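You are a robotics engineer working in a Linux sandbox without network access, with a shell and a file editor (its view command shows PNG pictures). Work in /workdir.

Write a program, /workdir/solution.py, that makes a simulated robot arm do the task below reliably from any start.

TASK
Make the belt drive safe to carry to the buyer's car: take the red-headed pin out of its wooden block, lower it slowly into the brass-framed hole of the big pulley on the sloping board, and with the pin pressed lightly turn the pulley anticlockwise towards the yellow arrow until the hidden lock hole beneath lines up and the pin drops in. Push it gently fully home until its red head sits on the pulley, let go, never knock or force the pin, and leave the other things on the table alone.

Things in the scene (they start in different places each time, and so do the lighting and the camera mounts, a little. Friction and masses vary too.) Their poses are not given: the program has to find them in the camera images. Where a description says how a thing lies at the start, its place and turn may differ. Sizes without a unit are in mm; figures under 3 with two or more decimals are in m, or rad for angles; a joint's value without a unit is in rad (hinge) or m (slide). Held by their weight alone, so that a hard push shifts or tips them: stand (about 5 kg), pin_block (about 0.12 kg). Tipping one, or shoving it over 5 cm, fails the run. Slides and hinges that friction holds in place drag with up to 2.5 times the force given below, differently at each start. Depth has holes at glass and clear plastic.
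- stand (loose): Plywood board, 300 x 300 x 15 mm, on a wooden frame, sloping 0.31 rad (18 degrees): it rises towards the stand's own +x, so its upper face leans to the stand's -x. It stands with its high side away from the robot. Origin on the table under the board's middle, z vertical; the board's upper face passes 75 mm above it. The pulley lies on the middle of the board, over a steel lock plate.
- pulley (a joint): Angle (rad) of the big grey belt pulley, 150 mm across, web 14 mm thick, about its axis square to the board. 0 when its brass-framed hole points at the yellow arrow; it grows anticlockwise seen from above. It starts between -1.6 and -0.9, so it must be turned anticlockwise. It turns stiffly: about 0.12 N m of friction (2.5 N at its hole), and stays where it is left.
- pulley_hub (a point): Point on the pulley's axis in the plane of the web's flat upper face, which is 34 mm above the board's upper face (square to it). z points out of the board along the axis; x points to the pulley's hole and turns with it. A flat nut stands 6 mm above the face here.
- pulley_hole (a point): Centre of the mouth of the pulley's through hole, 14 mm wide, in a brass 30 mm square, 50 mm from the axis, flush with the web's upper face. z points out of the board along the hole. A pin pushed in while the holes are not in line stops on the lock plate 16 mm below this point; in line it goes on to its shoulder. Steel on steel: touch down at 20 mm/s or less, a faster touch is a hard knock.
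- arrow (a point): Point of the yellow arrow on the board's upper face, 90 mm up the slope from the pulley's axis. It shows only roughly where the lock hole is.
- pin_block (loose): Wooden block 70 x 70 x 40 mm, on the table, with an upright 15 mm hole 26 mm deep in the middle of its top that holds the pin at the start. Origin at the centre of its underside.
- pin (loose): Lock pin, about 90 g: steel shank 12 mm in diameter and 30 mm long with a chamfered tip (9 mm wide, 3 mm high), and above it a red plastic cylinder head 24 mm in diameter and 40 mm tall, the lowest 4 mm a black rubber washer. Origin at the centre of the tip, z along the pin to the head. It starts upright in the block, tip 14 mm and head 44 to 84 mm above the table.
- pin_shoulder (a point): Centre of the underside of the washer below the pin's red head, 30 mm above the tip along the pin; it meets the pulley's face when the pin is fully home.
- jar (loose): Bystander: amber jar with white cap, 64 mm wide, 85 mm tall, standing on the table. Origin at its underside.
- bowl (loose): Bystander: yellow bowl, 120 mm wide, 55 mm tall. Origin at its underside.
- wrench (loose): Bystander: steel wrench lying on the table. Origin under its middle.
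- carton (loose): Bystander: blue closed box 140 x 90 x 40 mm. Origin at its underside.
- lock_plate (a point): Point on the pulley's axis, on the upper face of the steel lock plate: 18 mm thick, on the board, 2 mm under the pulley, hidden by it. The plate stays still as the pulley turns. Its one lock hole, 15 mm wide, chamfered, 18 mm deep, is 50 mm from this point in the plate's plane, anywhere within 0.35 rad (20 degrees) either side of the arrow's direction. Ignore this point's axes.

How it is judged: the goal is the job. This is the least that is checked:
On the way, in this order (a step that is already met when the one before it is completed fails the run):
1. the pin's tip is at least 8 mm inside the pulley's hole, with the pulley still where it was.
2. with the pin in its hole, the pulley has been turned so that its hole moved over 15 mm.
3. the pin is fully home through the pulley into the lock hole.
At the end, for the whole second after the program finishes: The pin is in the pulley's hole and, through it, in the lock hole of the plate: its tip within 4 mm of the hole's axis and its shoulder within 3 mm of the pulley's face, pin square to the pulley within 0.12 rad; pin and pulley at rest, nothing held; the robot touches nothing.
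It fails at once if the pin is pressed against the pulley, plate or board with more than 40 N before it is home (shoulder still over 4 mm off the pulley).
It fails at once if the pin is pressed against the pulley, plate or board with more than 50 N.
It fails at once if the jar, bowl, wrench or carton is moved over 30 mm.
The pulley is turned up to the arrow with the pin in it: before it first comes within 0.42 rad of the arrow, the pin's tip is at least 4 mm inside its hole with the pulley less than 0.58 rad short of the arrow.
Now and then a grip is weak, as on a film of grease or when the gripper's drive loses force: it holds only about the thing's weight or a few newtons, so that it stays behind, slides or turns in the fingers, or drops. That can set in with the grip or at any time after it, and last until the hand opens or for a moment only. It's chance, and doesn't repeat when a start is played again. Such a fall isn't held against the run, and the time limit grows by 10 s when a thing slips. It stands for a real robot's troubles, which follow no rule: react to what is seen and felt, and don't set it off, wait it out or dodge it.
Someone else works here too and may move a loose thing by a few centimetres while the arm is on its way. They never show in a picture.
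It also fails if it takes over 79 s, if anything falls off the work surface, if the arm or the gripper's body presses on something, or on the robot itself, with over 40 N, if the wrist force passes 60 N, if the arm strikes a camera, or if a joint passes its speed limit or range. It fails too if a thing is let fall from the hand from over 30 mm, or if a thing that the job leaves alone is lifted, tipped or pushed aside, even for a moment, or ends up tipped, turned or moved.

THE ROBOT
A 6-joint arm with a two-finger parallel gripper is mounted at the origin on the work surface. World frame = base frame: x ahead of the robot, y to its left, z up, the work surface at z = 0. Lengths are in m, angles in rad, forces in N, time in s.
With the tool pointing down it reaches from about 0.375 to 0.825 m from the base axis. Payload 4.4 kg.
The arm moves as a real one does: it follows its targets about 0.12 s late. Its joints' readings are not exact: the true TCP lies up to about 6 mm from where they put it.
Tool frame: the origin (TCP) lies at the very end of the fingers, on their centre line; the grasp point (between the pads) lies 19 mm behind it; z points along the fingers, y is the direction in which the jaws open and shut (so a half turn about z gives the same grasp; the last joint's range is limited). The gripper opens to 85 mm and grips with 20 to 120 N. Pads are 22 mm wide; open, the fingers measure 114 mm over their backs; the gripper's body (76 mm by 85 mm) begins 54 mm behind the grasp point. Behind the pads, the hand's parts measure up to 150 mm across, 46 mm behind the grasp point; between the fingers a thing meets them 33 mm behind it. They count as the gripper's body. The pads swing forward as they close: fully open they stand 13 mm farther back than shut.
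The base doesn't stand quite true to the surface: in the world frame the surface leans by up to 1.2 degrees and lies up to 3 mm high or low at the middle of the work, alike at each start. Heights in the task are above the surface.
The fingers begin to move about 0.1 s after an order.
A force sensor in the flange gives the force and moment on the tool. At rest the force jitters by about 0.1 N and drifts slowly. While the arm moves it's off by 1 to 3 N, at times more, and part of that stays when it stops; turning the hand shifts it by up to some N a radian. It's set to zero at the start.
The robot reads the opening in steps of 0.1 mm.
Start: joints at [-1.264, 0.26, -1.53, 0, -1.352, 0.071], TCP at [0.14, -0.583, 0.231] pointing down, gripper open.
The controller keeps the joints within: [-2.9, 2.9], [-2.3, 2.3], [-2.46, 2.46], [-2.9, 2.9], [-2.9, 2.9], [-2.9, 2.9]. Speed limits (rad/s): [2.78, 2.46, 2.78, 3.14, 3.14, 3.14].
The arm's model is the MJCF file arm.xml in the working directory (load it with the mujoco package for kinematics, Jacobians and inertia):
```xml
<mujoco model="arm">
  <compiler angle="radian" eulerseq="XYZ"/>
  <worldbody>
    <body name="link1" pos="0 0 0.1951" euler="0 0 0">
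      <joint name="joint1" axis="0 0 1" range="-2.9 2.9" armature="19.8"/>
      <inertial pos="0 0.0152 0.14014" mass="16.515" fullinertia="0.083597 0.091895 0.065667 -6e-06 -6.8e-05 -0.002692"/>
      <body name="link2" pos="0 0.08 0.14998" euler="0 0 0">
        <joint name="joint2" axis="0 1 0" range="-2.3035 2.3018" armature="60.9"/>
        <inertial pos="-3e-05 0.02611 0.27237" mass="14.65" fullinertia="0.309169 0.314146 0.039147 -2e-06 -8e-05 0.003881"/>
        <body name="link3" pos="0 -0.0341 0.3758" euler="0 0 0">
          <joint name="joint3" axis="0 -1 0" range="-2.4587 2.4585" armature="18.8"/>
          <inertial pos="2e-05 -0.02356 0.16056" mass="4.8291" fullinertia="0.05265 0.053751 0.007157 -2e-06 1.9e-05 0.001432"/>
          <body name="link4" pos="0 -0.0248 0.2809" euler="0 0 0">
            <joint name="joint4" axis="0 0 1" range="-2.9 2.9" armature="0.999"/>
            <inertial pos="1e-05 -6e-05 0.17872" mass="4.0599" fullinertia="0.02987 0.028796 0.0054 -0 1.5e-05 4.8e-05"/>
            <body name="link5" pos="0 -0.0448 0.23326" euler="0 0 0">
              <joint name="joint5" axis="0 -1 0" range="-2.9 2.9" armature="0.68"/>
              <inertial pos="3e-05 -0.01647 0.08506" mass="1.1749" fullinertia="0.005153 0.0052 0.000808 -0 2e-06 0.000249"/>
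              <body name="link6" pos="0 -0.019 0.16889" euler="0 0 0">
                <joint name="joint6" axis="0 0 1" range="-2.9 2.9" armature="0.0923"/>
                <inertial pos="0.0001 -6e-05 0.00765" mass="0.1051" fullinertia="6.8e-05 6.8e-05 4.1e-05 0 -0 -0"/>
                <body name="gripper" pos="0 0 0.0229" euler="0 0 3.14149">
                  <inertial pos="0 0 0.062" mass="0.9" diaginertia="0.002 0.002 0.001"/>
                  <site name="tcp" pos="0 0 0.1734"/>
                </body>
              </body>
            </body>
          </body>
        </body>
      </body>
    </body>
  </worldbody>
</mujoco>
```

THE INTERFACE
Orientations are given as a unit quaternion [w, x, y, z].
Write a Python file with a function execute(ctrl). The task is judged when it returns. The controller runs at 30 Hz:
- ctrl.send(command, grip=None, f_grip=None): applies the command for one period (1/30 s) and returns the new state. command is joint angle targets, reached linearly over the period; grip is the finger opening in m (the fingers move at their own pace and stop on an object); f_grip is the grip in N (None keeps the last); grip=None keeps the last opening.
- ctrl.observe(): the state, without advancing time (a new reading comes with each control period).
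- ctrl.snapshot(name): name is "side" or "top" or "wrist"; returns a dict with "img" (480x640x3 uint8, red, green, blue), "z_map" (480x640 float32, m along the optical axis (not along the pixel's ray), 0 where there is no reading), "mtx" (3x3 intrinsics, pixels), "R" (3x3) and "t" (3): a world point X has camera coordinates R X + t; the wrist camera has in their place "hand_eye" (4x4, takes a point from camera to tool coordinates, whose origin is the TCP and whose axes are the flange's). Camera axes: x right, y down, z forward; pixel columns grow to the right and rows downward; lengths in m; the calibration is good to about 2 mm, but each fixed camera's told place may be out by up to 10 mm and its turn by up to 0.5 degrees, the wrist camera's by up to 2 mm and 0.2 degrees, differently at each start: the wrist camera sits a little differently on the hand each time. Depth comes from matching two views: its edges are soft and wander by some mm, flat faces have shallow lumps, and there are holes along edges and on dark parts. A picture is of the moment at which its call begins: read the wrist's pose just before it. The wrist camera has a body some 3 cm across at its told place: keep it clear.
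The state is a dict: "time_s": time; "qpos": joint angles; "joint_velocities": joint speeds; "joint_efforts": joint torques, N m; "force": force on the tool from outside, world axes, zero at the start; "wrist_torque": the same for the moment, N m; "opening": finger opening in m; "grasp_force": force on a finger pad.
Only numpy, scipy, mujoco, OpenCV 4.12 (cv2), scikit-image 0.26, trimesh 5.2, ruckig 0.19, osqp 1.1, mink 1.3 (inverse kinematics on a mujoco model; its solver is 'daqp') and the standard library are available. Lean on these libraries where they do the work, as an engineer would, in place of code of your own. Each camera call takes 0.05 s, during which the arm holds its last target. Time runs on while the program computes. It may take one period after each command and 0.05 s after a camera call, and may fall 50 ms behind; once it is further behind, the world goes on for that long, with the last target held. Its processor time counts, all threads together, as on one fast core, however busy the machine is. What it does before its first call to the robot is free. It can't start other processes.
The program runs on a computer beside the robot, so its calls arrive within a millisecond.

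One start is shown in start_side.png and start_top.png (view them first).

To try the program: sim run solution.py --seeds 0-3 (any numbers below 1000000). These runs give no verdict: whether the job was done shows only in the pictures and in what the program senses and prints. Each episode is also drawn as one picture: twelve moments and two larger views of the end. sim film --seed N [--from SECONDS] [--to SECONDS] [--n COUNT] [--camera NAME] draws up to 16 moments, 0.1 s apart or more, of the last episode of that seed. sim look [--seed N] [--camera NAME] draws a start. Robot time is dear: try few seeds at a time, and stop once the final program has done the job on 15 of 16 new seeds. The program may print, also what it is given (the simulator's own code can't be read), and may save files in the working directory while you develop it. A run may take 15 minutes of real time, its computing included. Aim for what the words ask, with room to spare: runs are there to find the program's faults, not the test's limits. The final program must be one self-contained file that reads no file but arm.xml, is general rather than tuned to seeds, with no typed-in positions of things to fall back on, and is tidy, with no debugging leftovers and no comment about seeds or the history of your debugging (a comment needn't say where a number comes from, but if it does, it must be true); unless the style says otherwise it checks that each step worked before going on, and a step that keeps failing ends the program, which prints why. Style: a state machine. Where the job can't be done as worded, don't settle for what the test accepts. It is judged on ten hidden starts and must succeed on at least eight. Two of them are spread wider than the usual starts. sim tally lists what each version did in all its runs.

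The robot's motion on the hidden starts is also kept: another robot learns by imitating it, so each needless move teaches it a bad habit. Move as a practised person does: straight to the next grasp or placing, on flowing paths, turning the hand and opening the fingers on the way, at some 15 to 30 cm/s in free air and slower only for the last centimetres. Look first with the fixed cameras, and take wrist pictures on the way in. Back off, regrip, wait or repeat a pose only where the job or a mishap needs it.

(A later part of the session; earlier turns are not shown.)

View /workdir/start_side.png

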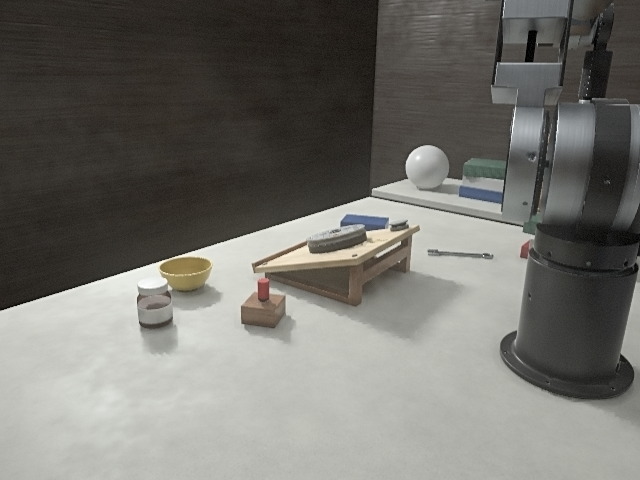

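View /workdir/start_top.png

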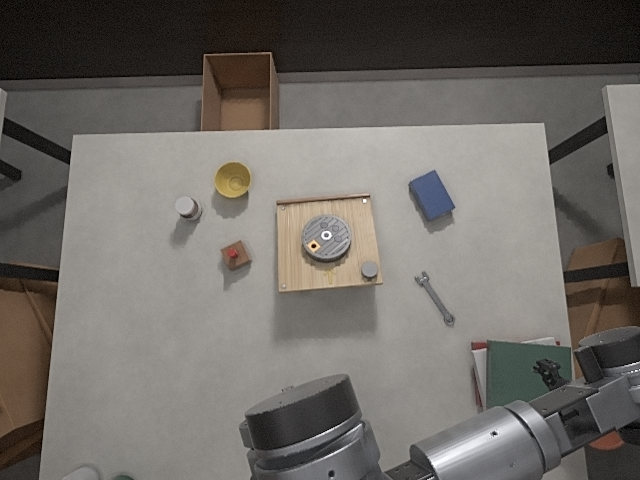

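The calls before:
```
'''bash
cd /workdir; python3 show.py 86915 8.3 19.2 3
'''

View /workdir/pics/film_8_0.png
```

```text
8.33 inser d-13.61 arc-66.4 r50.5 v23 [-0.5 -0.2 -0.0] F [-0.8  0.1  0.0] I [-1.0  0.1 -1.0 -1.0  1.0] [-1.0  0.4 -1.0 -1.0  1.0] 68
8.43 inser d-12.22 arc-66.5 r50.5 v10 [-0.5 -0.1  0.2] F [ 0.2 -0.2 -0.4] I [-1.0 -0.1 -1.0 -1.0  1.0] [-1.0  1.0 -1.0 -1.0  1.0] 68
8.53 inser d-11.45 arc-66.8 r50.3 v8 [-0.3  0.1 -0.2] F [0.2 0.2 0.1] I [-1.0 -0.1 -0.9 -1.0  1.0] [-1.0  1.0 -1.0 -1.0  1.0] 68
8.63 inser d-10.34 arc-66.8 r50.2 v13 [-0.2  0.1 -0.3] F [0.5 0.2 0.3] I [-1.0  0.1 -1.0 -1.0  1.0] [-1.0  1.0 -1.0 -1.0  1.0] 68
8.78 inser d-8.71 arc-66.7 r50.4 v10 [-0.4 -0.0  0.2] F [ 0.3 -0.4 -0.3] I [-1.0  0.4 -1.0 -1.0  1.0] [-1.0  1.0 -1.0 -1.0  1.0] 68
8.88 inser d-7.99 arc-66.8 r50.3 v8 [-0.3  0.1 -0.3] F [-0.1  0.2  0.3] I [-1.0  0.6 -1.0 -1.0  1.0] [-1.0  1.0 -1.0 -1.0  1.0] 68
8.98 inser d-7.03 arc-66.9 r50.2 v11 [-0.2  0.2 -0.5] F [ 0.2 -0.2 -0.3] I [-1.1  0.7 -1.0 -1.0  1.0] [-1.0  1.0 -1.0 -1.0  1.0] 68
9.08 inser d-5.78 arc-66.8 r50.3 v13 [-0.3  0.1 -0.5] F [-0.8 -0.4 -0.0] I [-1.1  0.7 -1.0 -1.0  1.0] [-1.0  1.0 -1.0 -1.0  1.0] 68
9.18 inser d-4.59 arc-66.7 r50.3 v11 [-0.3  0.1 -0.5] F [-0.5 -0.2  0.5] I [-1.1  0.7 -1.0 -1.0  1.0] [-1.0  1.0 -1.0 -1.0  1.0] 68
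9.28 inser d-3.54 arc-66.7 r50.3 v10 [-0.3  0.1 -0.7] F [ 0.7 -0.3 -0.1] I [-1.1  0.7 -1.0 -1.0  1.0] [-1.0  1.0 -1.0 -1.0  1.0] 68
9.38 inser d-2.49 arc-66.8 r50.3 v11 [-0.3  0.1 -0.8] F [ 0.6  0.5 -0.3] I [-1.0  0.7 -1.0 -1.0  1.0] [-1.0  1.0 -1.0 -1.0  1.0] 68
9.48 inser d-1.38 arc-66.7 r50.2 v11 [-0.2  0.1 -0.9] F [ 0.1 -0.2 -0.1] I [-1.1  0.7 -1.0 -1.0  1.0] [-1.0  1.0 -1.0 -1.0  1.0] 68
9.58 inser d-0.27 arc-66.7 r50.2 v11 [-0.2  0.1 -1.0] F [0.9 0.1 0.3] I [-1.0  0.7 -1.0 -1.0  1.0] [-1.0  1.0 -1.0 -1.0  1.0] 68
9.68 inser d0.80 arc-66.7 r50.2 v11 [-0.2  0.1 -1.1] F [ 0.2 -0.3  0.3] I [-1.0  0.8 -1.0 -1.0  1.0] [-1.0  1.0 -1.0 -1.0  1.0] 68
9.78 inser d1.86 arc-66.7 r50.2 v11 [-0.2  0.1 -1.2] F [0.3 0.5 0.3] I [-1.0  0.8 -1.0 -1.0  1.0] [-1.0  1.0 -1.0 -1.0  1.0] 68
9.88 inser d2.91 arc-66.7 r50.1 v11 [-0.1  0.1 -1.4] F [ 0.4  0.5 -0.3] I [-1.0  0.9 -1.0 -1.0  1.0] [-1.0  1.0 -1.0 -1.0  1.0] 68
9.98 inser d3.99 arc-66.8 r50.1 v11 [-0.1  0.1 -1.5] F [ 0.4  0.2 -0.7] I [-1.1  0.9 -1.0 -1.0  1.0] [-1.0  1.0 -1.0 -1.0  1.0] 68
10.08 inser d5.08 arc-66.7 r50.1 v11 [-0.1  0.1 -1.6] F [-0.3 -0.3  0.3] I [-1.1  1.0 -1.0 -1.0  1.0] [-1.0  1.0 -1.0 -1.0  1.0] 68
10.18 inser d6.12 arc-66.8 r50.1 v10 [-0.1  0.1 -1.8] F [ 0.0 -0.4  0.7] I [-1.1  1.0 -1.0 -1.0  1.0] [-1.0  1.0 -1.0 -1.0  1.0] 68
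10.28 inser d7.15 arc-66.8 r50.1 v10 [-0.1  0.2 -2.0] F [-0.5 -0.3 -0.0] I [-1.0  1.1 -1.0 -1.0  1.0] [-1.0  1.0 -1.0 -1.0  1.0] 68
10.38 inser d8.32 arc-66.8 r50.1 v13 [-0.1  0.2 -2.0] F [-0.1 -0.1  0.2] I [-1.1  1.1 -1.0 -1.0  1.0] [-1.0  1.0 -1.0 -1.0  1.0] 68
10.48 inser d9.80 arc-66.8 r50.1 v15 [-0.1  0.2 -1.7] F [ 0.2 -0.5  0.9] I [-1.1  1.2 -1.0 -1.0  1.0] [-1.0  1.0 -1.0 -1.0  1.0] 68
10.58 inser d11.13 arc-66.8 r50.1 v12 [-0.1  0.2 -1.6] F [ 0.2 -0.6 -0.1] I [-1.1  1.1 -1.0 -1.0  1.0] [-1.0  1.0 -1.0 -1.0  1.0] 68
10.68 inser d12.26 arc-66.8 r50.1 v11 [-0.1  0.1 -1.5] F [-0.2  0.1 -0.1] I [-1.1  1.1 -1.0 -1.0  1.0] [-1.0  1.0 -1.0 -1.0  1.0] 68
10.78 inser d13.30 arc-66.7 r50.1 v10 [-0.1  0.1 -1.2] F [ 0.1 -0.7  0.0] I [-1.0  1.1 -1.0 -1.0  1.0] [-1.0  1.0 -1.0 -1.0  1.0] 68
10.88 inser d14.12 arc-66.7 r50.1 v7 [-0.1  0.1 -0.8] F [-0.7 -0.9  0.4] I [-1.0  1.0 -1.0 -1.0  1.0] [-1.0  1.0 -1.0 -1.0  1.0] 68
10.98 inser d14.60 arc-66.7 r50.1 v4 [-0.1  0.1 -0.6] F [-0.2 -0.5  0.1] I [-1.1  1.0 -1.0 -1.0  1.0] [-1.0  1.0 -1.0 -1.0  1.0] 68
11.08 inser d14.93 arc-66.8 r50.1 v3 [-0.1  0.1 -0.6] F [ 0.2 -0.4  0.4] I [-1.1  1.0 -1.0 -1.0  1.0] [-1.0  1.0 -1.0 -1.0  1.0] 68
11.18 inser d15.25 arc-66.8 r50.1 v3 [-0.1  0.1 -0.5] F [-0.4 -0.6  0.0] I [-1.0  1.0 -1.0 -1.0  1.0] [-1.0  1.0 -1.0 -1.0  1.0] 68
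11.28 inser d15.56 arc-66.8 r50.1 v3 [-0.1  0.1 -0.5] F [-1.0 -0.3 -0.0] I [-1.0  1.0 -1.0 -1.0  1.0] [-1.0  1.0 -1.0 -1.0  1.0] 68
11.38 inser d15.85 arc-66.8 r50.1 v3 [-0.1  0.2 -0.5] F [-0.9 -0.7  0.2] I [-1.1  1.0 -1.0 -1.0  1.0] [-1.0  1.0 -1.0 -1.0  1.0] 68
11.48 inser d16.12 arc-66.8 r50.2 v3 [-0.2  0.2 -0.6] F [-1.2 -0.3  0.2] I [-1.1  1.0 -1.0 -1.0  1.0] [-1.0  1.0 -1.0 -1.0  1.0] 68
11.58 inser d16.40 arc-66.8 r50.1 v3 [-0.2  0.2 -0.6] F [-1.1 -0.7  2.2] I [-1.1  1.0 -1.0 -1.0  1.0] [-1.0  1.0 -1.0 -1.0  1.0] 69
11.68 turn_ d16.48 arc-66.9 r50.1 v1 [-0.1  0.3 -0.7] F [-0.6 -0.0  6.1] I [-1.1  1.0 -1.0 -1.0  1.0] [-1.0  0.5 -1.0 -1.0  1.0] 69
11.78 turn_ d16.52 arc-66.9 r50.0 v1 [-0.0  0.7 -0.6] F [-0.0 -0.1  8.7] I [-1.1  1.1 -1.0 -1.0  1.0] [-1.0 -1.0 -1.0 -1.0  1.0] 69
11.88 turn_ d16.41 arc-66.9 r50.1 v3 [-0.1  1.2 -0.7] F [-0.4 -0.6  1.3] I [-1.1  1.0 -1.0 -0.9  1.0] [-1.0 -1.0 -1.0 -1.0  1.0] 69
11.98 turn_ d16.28 arc-66.2 r50.1 v9 [-0.1  1.4 -1.1] F [-1.5 -0.9 -0.4] I [-1.1  0.5 -1.0 -0.9  1.0] [-1.0 -1.0 -1.0 -1.0  1.0] 69
12.08 turn_ d16.04 arc-65.5 r49.9 v8 [ 0.1  1.9 -1.6] F [-2.1 -3.6 -0.4] I [-1.1 -0.2 -1.0 -1.0  1.0] [-1.0 -1.0 -1.0 -1.0  1.0] 69
12.18 turn_ d16.12 arc-64.8 r49.7 v10 [ 0.2  2.7 -1.8] F [-2.2 -6.0  1.2] I [-1.1 -0.6 -1.0 -1.0  0.9] [-1.0 -1.0 -1.0 -1.0  1.0] 69
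12.28 turn_ d16.63 arc-63.9 r49.7 v9 [ 0.1  3.6 -1.4] F [ 0.1 -8.8 17.3] I [-1.1 -0.6 -1.0 -1.0  0.9] [-1.0 -1.0 -1.0 -1.0  1.0] 70
12.38 turn_ d16.59 arc-62.7 r49.6 v16 [ 0.1  4.5 -1.1] F [-1.4 -9.3 11.7] I [-1.1 -0.6 -1.0 -1.0  0.9] [-1.0 -1.0 -1.0 -1.0  0.1] 70
12.48 turn_ d16.54 arc-60.3 r49.4 v23 [ 0.3  4.3 -1.0] F [-0.8 -8.0 10.5] I [-1.2 -0.6 -1.0 -1.0  1.0] [-1.0 -1.0 -1.0 -1.0  1.0] 70
12.58 turn_ d16.47 arc-57.9 r49.5 v24 [ 0.2  4.1 -0.9] F [-1.2 -8.2  6.9] I [-1.1 -0.6 -1.0 -1.0  0.9] [-1.0 -1.0 -1.0 -1.0  1.0] 69
12.68 turn_ d16.44 arc-55.4 r49.6 v24 [ 0.2  3.8 -1.0] F [-1.6 -7.2  6.6] I [-1.1 -0.6 -1.0 -1.0  0.9] [-1.0 -1.0 -1.0 -1.0  1.0] 69
12.78 turn_ d16.44 arc-53.0 r49.7 v23 [ 0.1  3.6 -1.0] F [-1.5 -7.0  6.0] I [-1.1 -0.6 -1.0 -1.0  0.9] [-1.0 -1.0 -1.0 -1.0  1.0] 69
12.88 turn_ d16.46 arc-51.2 r49.4 v19 [ 0.3  4.0 -1.0] F [-1.0 -8.2  7.7] I [-1.1 -0.6 -1.1 -1.0  0.9] [-1.0 -1.0 -1.0 -1.0  1.0] 69
12.98 turn_ d16.44 arc-49.0 r49.4 v22 [ 0.3  4.1 -1.0] F [-1.6 -7.7  7.2] I [-1.1 -0.6 -1.1 -1.0  0.9] [-1.0 -1.0 -1.0 -1.0  1.0] 69
13.08 turn_ d16.45 arc-46.9 r49.5 v22 [ 0.2  4.1 -0.9] F [-0.1 -8.2  8.0] I [-1.1 -0.6 -1.1 -0.9  0.9] [-1.0 -1.0 -1.0 -1.0  1.0] 69
13.18 turn_ d16.44 arc-44.7 r49.5 v22 [ 0.2  4.1 -0.9] F [-0.0 -7.8  7.5] I [-1.1 -0.6 -1.1 -1.0  0.9] [-1.0 -1.0 -1.0 -1.0  1.0] 69
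13.28 turn_ d16.43 arc-42.4 r49.5 v22 [ 0.2  4.0 -0.9] F [-0.2 -8.8  7.9] I [-1.1 -0.6 -1.1 -0.9  0.9] [-1.0 -1.0 -1.0 -1.0  1.0] 69
13.38 turn_ d16.42 arc-40.2 r49.5 v22 [ 0.2  4.0 -0.8] F [-0.2 -8.1  7.4] I [-1.1 -0.6 -1.1 -0.9  0.9] [-1.0 -1.0 -1.0 -1.0  1.0] 69
13.48 turn_ d16.42 arc-38.0 r49.5 v22 [ 0.2  4.0 -0.8] F [-0.0 -8.0  7.8] I [-1.1 -0.6 -1.1 -0.9  0.9] [-1.0 -1.0 -1.0 -1.0  1.0] 69
13.58 turn_ d16.43 arc-35.8 r49.5 v21 [ 0.2  4.0 -0.8] F [ 0.3 -7.6  7.6] I [-1.1 -0.6 -1.1 -0.9  0.9] [-1.0 -1.0 -1.0 -1.0  1.0] 69
13.68 turn_ d16.41 arc-33.6 r49.5 v22 [ 0.2  4.0 -0.8] F [-0.2 -8.3  7.3] I [-1.1 -0.6 -1.1 -0.9  0.9] [-1.0 -1.0 -1.0 -1.0  1.0] 69
13.78 turn_ d16.40 arc-31.4 r49.4 v21 [ 0.3  3.8 -0.8] F [ 0.0 -8.2  6.5] I [-1.1 -0.6 -1.1 -0.9  0.9] [-1.0 -1.0 -1.0 -1.0  1.0] 69
13.88 turn_ d16.41 arc-29.4 r49.4 v19 [ 0.3  3.5 -0.8] F [ 0.2 -8.2  7.3] I [-1.1 -0.6 -1.1 -0.9  0.9] [-1.0 -1.0 -1.0 -1.0  1.0] 69
13.98 turn_ d16.42 arc-27.6 r49.4 v17 [ 0.4  3.2 -0.8] F [ 0.8 -8.5  8.3] I [-1.1 -0.6 -1.1 -0.9  0.9] [-1.0 -1.0 -1.0 -1.0  0.7] 69
14.08 turn_ d16.40 arc-26.0 r49.3 v15 [ 0.5  3.0 -0.7] F [ 0.8 -8.2  7.2] I [-1.1 -0.6 -1.1 -0.9  0.9] [-1.0 -1.0 -0.6 -1.0 -0.0] 69
14.18 turn_ d16.41 arc-24.5 r49.3 v13 [ 0.5  2.8 -0.7] F [ 0.1 -8.1  8.6] I [-1.1 -0.6 -1.1 -0.9  0.9] [-1.0 -1.0  0.1 -1.0 -0.3] 69
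14.28 turn_ d16.45 arc-23.3 r49.2 v11 [ 0.6  2.6 -0.6] F [ 1.5 -8.7 10.6] I [-1.1 -0.6 -1.1 -0.9  0.9] [-1.0 -1.0  1.0 -1.0 -1.0] 69
14.38 turn_ d16.48 arc-22.3 r49.2 v10 [ 0.6  2.5 -0.4] F [ 1.5 -8.5 11.3] I [-1.1 -0.6 -1.1 -0.9  0.9] [-1.0 -1.0  1.0 -1.0 -1.0] 70
14.48 turn_ d16.47 arc-21.3 r49.3 v9 [ 0.6  2.5 -0.3] F [ 1.5 -9.0 10.4] I [-1.1 -0.6 -1.1 -0.9  0.9] [-1.0 -1.0  1.0 -1.0 -1.0] 70
14.58 turn_ d16.36 arc-20.4 r49.6 v11 [ 0.2  2.4 -0.3] F [ 0.3 -7.8  3.1] I [-1.1 -0.6 -1.0 -0.9  0.9] [-1.0 -0.6  1.0 -1.0 -1.0] 69
14.68 turn_ d16.29 arc-19.3 r49.6 v10 [ 0.2  2.3 -0.6] F [-0.2 -7.0  1.1] I [-1.1 -0.6 -1.1 -0.9  0.9] [-1.0  0.9  0.5 -1.0  1.0] 69
14.78 turn_ d16.40 arc-18.4 r49.7 v9 [ 0.1  2.2 -0.6] F [-0.3 -7.6  9.0] I [-1.1 -0.6 -1.0 -0.9  0.8] [-1.0  1.0  1.0 -1.0  1.0] 69
14.88 turn_ d16.56 arc-17.7 r49.6 v7 [ 0.2  2.5 -0.1] F [ 0.7 -9.9 14.9] I [-1.1 -0.5 -1.1 -0.9  0.9] [-1.0  1.0  1.0 -1.0 -1.0] 70
14.98 turn_ d16.34 arc-16.8 r49.4 v10 [ 0.5  2.4 -0.3] F [ 1.5 -7.2  2.8] I [-1.2 -0.5 -1.1 -0.9  1.0] [-1.0  1.0  1.0 -1.0 -0.6] 69
15.08 turn_ d16.36 arc-15.8 r49.4 v9 [ 0.5  2.4 -0.4] F [ 0.8 -6.8  4.3] I [-1.1 -0.5 -1.1 -0.9  0.9] [-1.0  1.0  1.0 -1.0  0.8] 69
15.18 turn_ d16.38 arc-14.8 r49.4 v10 [ 0.5  2.3 -0.5] F [ 0.9 -7.1  5.7] I [-1.1 -0.5 -1.1 -0.9  0.8] [-1.0  1.0  1.0 -1.0  1.0] 69
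15.28 turn_ d16.40 arc-13.9 r49.4 v9 [ 0.5  2.2 -0.5] F [ 1.0 -7.9  6.3] I [-1.1 -0.5 -1.1 -0.9  0.9] [-1.0  1.0  1.0 -1.0  0.8] 69
15.38 turn_ d16.40 arc-13.0 r49.3 v9 [ 0.5  2.3 -0.5] F [ 0.6 -7.4  7.1] I [-1.1 -0.5 -1.1 -0.9  0.9] [-1.0  1.0  1.0 -1.0  0.3] 69
15.48 turn_ d16.40 arc-12.1 r49.3 v9 [ 0.6  2.3 -0.5] F [ 1.2 -7.3  6.7] I [-1.1 -0.5 -1.1 -0.9  0.9] [-1.0  1.0  1.0 -1.0 -0.5] 69
15.58 turn_ d16.40 arc-11.2 r49.3 v9 [ 0.6  2.2 -0.5] F [ 1.7 -7.2  6.1] I [-1.1 -0.5 -1.1 -0.9  0.9] [-1.0  1.0  1.0 -1.0 -1.0] 69
15.68 turn_ d16.42 arc-10.2 r49.2 v9 [ 0.7  2.2 -0.5] F [ 1.9 -8.3  7.5] I [-1.1 -0.5 -1.1 -0.9  0.9] [-1.0  1.0  1.0 -1.0 -1.0] 69
15.78 turn_ d16.42 arc-9.4 r49.5 v10 [ 0.4  2.2 -0.5] F [ 0.8 -8.1  6.0] I [-1.1 -0.5 -1.1 -0.9  0.9] [-1.0  1.0  1.0 -1.0 -1.0] 69
15.88 turn_ d16.43 arc-8.5 r49.6 v9 [ 0.4  2.3 -0.6] F [ 1.2 -8.0  6.5] I [-1.1 -0.5 -1.1 -0.9  0.9] [-1.0  1.0  1.0 -1.0 -1.0] 69
15.98 turn_ d16.46 arc-7.6 r49.6 v9 [ 0.3  2.2 -0.5] F [ 1.2 -7.9  6.9] I [-1.1 -0.5 -1.1 -0.9  0.9] [-1.0  1.0  1.0 -1.0 -1.0] 69
16.08 turn_ d16.47 arc-6.6 r49.6 v9 [ 0.3  2.2 -0.5] F [ 1.1 -7.2  6.8] I [-1.1 -0.5 -1.1 -0.9  0.9] [-1.0  1.0  1.0 -1.0 -1.0] 69
16.18 turn_ d16.50 arc-5.7 r49.6 v9 [ 0.3  2.2 -0.5] F [ 1.2 -7.8  6.8] I [-1.1 -0.5 -1.1 -0.9  0.9] [-1.0  1.0  1.0 -1.0 -1.0] 69
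16.28 turn_ d16.53 arc-4.8 r49.6 v9 [ 0.3  2.2 -0.5] F [ 0.8 -7.7  5.9] I [-1.1 -0.5 -1.1 -0.9  0.9] [-1.0  1.0  1.0 -1.0 -1.0] 69
16.38 turn_ d16.61 arc-3.9 r49.7 v9 [ 0.3  2.2 -0.5] F [ 0.8 -7.1  5.7] I [-1.1 -0.5 -1.1 -0.9  0.9] [-1.0  1.0  1.0 -1.0 -1.0] 69
16.48 turn_ d16.73 arc-3.0 r49.7 v9 [ 0.2  2.2 -0.4] F [ 1.2 -6.5  4.0] I [-1.1 -0.5 -1.1 -1.0  0.9] [-1.0  1.0  1.0 -1.0 -1.0] 69
16.58 seat d17.02 arc-2.1 r49.9 v9 [ 0.1  1.4 -0.9] F [ 0.7 -5.5  1.1] I [-1.1 -0.5 -1.1 -0.9  0.9] [-0.1  0.8 -1.0 -0.8  1.0] 69
16.68 seat d17.35 arc-2.1 r49.9 v2 [ 0.1  1.1 -1.7] F [ 1.2 -5.4  1.8] I [-1.1 -0.5 -1.0 -1.0  0.8] [ 0.6  1.0 -1.0 -0.8  1.0] 69
16.78 seat d18.37 arc-2.0 r49.5 v17 [ 0.5  0.9 -1.8] F [ 3.4 -2.5  4.3] I [-0.9 -0.3 -1.0 -1.0  0.9] [ 1.0  0.6 -1.0 -0.9  1.0] 69
16.88 seat d20.05 arc-1.6 r49.7 v15 [ 0.4  0.4 -0.8] F [2.5 0.1 2.1] I [-0.4  0.3 -1.0 -1.1  1.0] [ 0.1  0.1 -1.0 -1.0  1.0] 69
16.98 seat d21.12 arc-1.6 r49.9 v9 [ 0.3  0.5 -0.8] F [3.1 2.5 2.9] I [-0.1  0.6 -1.0 -1.1  1.1] [-1.0  1.0 -1.0 -1.0  1.0] 69
17.08 seat d21.99 arc-1.4 r50.1 v11 [ 0.2  0.3 -1.0] F [ 0.8 -1.5  1.9] I [-0.1  0.5 -1.0 -1.0  1.1] [-1.0  1.0 -1.0 -1.0  1.0] 69
17.18 seat d23.03 arc-1.1 r50.4 v11 [-0.1 -0.2 -1.1] F [-0.3 -5.5  1.4] I [-0.3  0.7 -1.0 -0.9  1.1] [-0.9  1.0 -1.0 -1.0  1.0] 69
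17.28 seat d24.09 arc-1.1 r50.4 v11 [-0.2 -0.4 -1.3] F [-0.3 -3.0  1.6] I [-0.6  0.8 -1.0 -0.8  1.1] [-0.6  1.0 -1.0 -1.0  1.0] 69
17.38 seat d25.16 arc-1.2 r50.3 v11 [-0.1 -0.3 -1.4] F [-0.5 -0.7  0.3] I [-0.7  0.9 -1.0 -0.8  1.1] [-1.0  1.0 -1.0 -1.0  1.0] 69
17.48 seat d26.16 arc-1.3 r50.3 v10 [ 0.0 -0.2 -1.4] F [-0.2  1.5  1.0] I [-0.8  0.9 -1.0 -0.9  1.1] [-1.0  1.0 -1.0 -1.0  1.0] 69
17.58 seat d27.02 arc-1.3 r50.2 v8 [ 0.1 -0.1 -1.3] F [0.1 3.2 1.1] I [-0.9  1.0 -1.0 -0.9  1.0] [-1.0  1.0 -1.0 -1.0  1.0] 69
17.68 seat d27.64 arc-1.3 r50.2 v6 [ 0.1 -0.0 -1.2] F [0.3 0.9 0.5] I [-1.0  1.1 -1.0 -0.9  1.0] [-1.0  1.0 -1.0 -1.0  1.0] 69
17.78 seat d28.05 arc-1.3 r50.1 v4 [ 0.1 -0.0 -1.2] F [0.2 1.2 1.2] I [-1.0  1.1 -1.0 -0.9  1.0] [-1.0  1.0 -1.0 -1.0  1.0] 69
17.88 seat d28.31 arc-1.3 r50.0 v3 [ 0.2 -0.0 -1.2] F [0.8 1.9 1.9] I [-1.1  1.2 -1.0 -0.9  1.0] [-1.0  1.0 -1.0 -1.0  1.0] 69
17.98 seat d28.86 arc-1.3 r50.0 v6 [ 0.3  0.1 -1.0] F [1.4 2.1 1.2] I [-1.2  1.2 -1.0 -0.9  1.0] [-1.0  1.0 -1.0 -1.0  1.0] 69
18.08 seat d29.44 arc-1.2 r50.2 v5 [ 0.1 -0.0 -0.7] F [-0.1 -0.9  1.1] I [-1.1  1.2 -1.0 -0.8  1.0] [-1.0  1.0 -1.0 -1.0  1.0] 69
18.18 seat d29.80 arc-1.2 r50.2 v3 [ 0.1 -0.0 -0.6] F [ 0.3 -0.3  1.6] I [-1.1  1.1 -1.0 -0.8  1.0] [-1.0  1.0 -1.0 -1.0  1.0] 69
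18.28 seat d30.01 arc-1.2 r50.2 v2 [ 0.1 -0.0 -0.7] F [0.5 0.2 2.0] I [-1.1  1.1 -1.0 -0.9  1.0] [-1.0  1.0 -1.0 -1.0  1.0] 69
18.38 seat d30.25 arc-1.2 r50.1 v3 [ 0.1 -0.0 -0.8] F [0.9 0.3 1.8] I [-1.1  1.0 -1.0 -0.9  1.0] [-1.0  1.0 -1.0 -1.0  1.0] 69
18.48 seat d30.39 arc-1.2 r50.1 v1 [ 0.2 -0.0 -0.8] F [2.0 1.0 8.3] I [-1.1  1.0 -1.0 -0.9  1.0] [-1.0  0.9 -1.0 -1.0  1.0] 69
18.63 relea d30.27 arc-1.2 r50.2 v0 [ 0.3 -0.0 -0.8] F [ 2.5  0.6 10.7] I [-1.0  1.0 -1.0 -0.9  1.0] [-1.0  0.5 -1.0 -1.0  1.0] 69
18.73 relea d30.37 arc-1.3 r50.1 v4 [ 0.3 -0.0 -0.7] F [0.5 0.7 0.3] I [-1.1  1.0 -1.0 -0.9  1.0] [-1.0  0.5 -1.0 -1.0  1.0] 0
18.83 relea d30.70 arc-1.4 r50.3 v6 [ 0.2  0.1 -0.4] F [ 0.9 -0.0  0.6] I [-1.1  0.9 -1.0 -0.9  1.0] [-1.0  0.5 -1.0 -1.0  1.0] 0
18.93 relea d30.92 arc-1.5 r50.4 v1 [ 0.0  0.2 -0.2] F [0.7 0.5 0.9] I [-1.1  0.7 -1.0 -0.9  1.0] [-1.0  0.5 -1.0 -1.0  1.0] 0
19.03 relea d30.92 arc-1.5 r50.4 v0 [0.0 0.2 0.1] F [0.7 0.9 0.8] I [-1.1  0.5 -1.0 -0.9  1.0] [-1.0  0.5 -1.0 -0.9  1.0] 0
19.13 relea d30.92 arc-1.5 r50.4 v0 [-0.0  0.2  2.6] F [0.3 0.5 0.9] I [-1.1  0.3 -1.0 -0.9  1.0] [-1.0  0.3 -1.0 -0.9  1.0] 0
```

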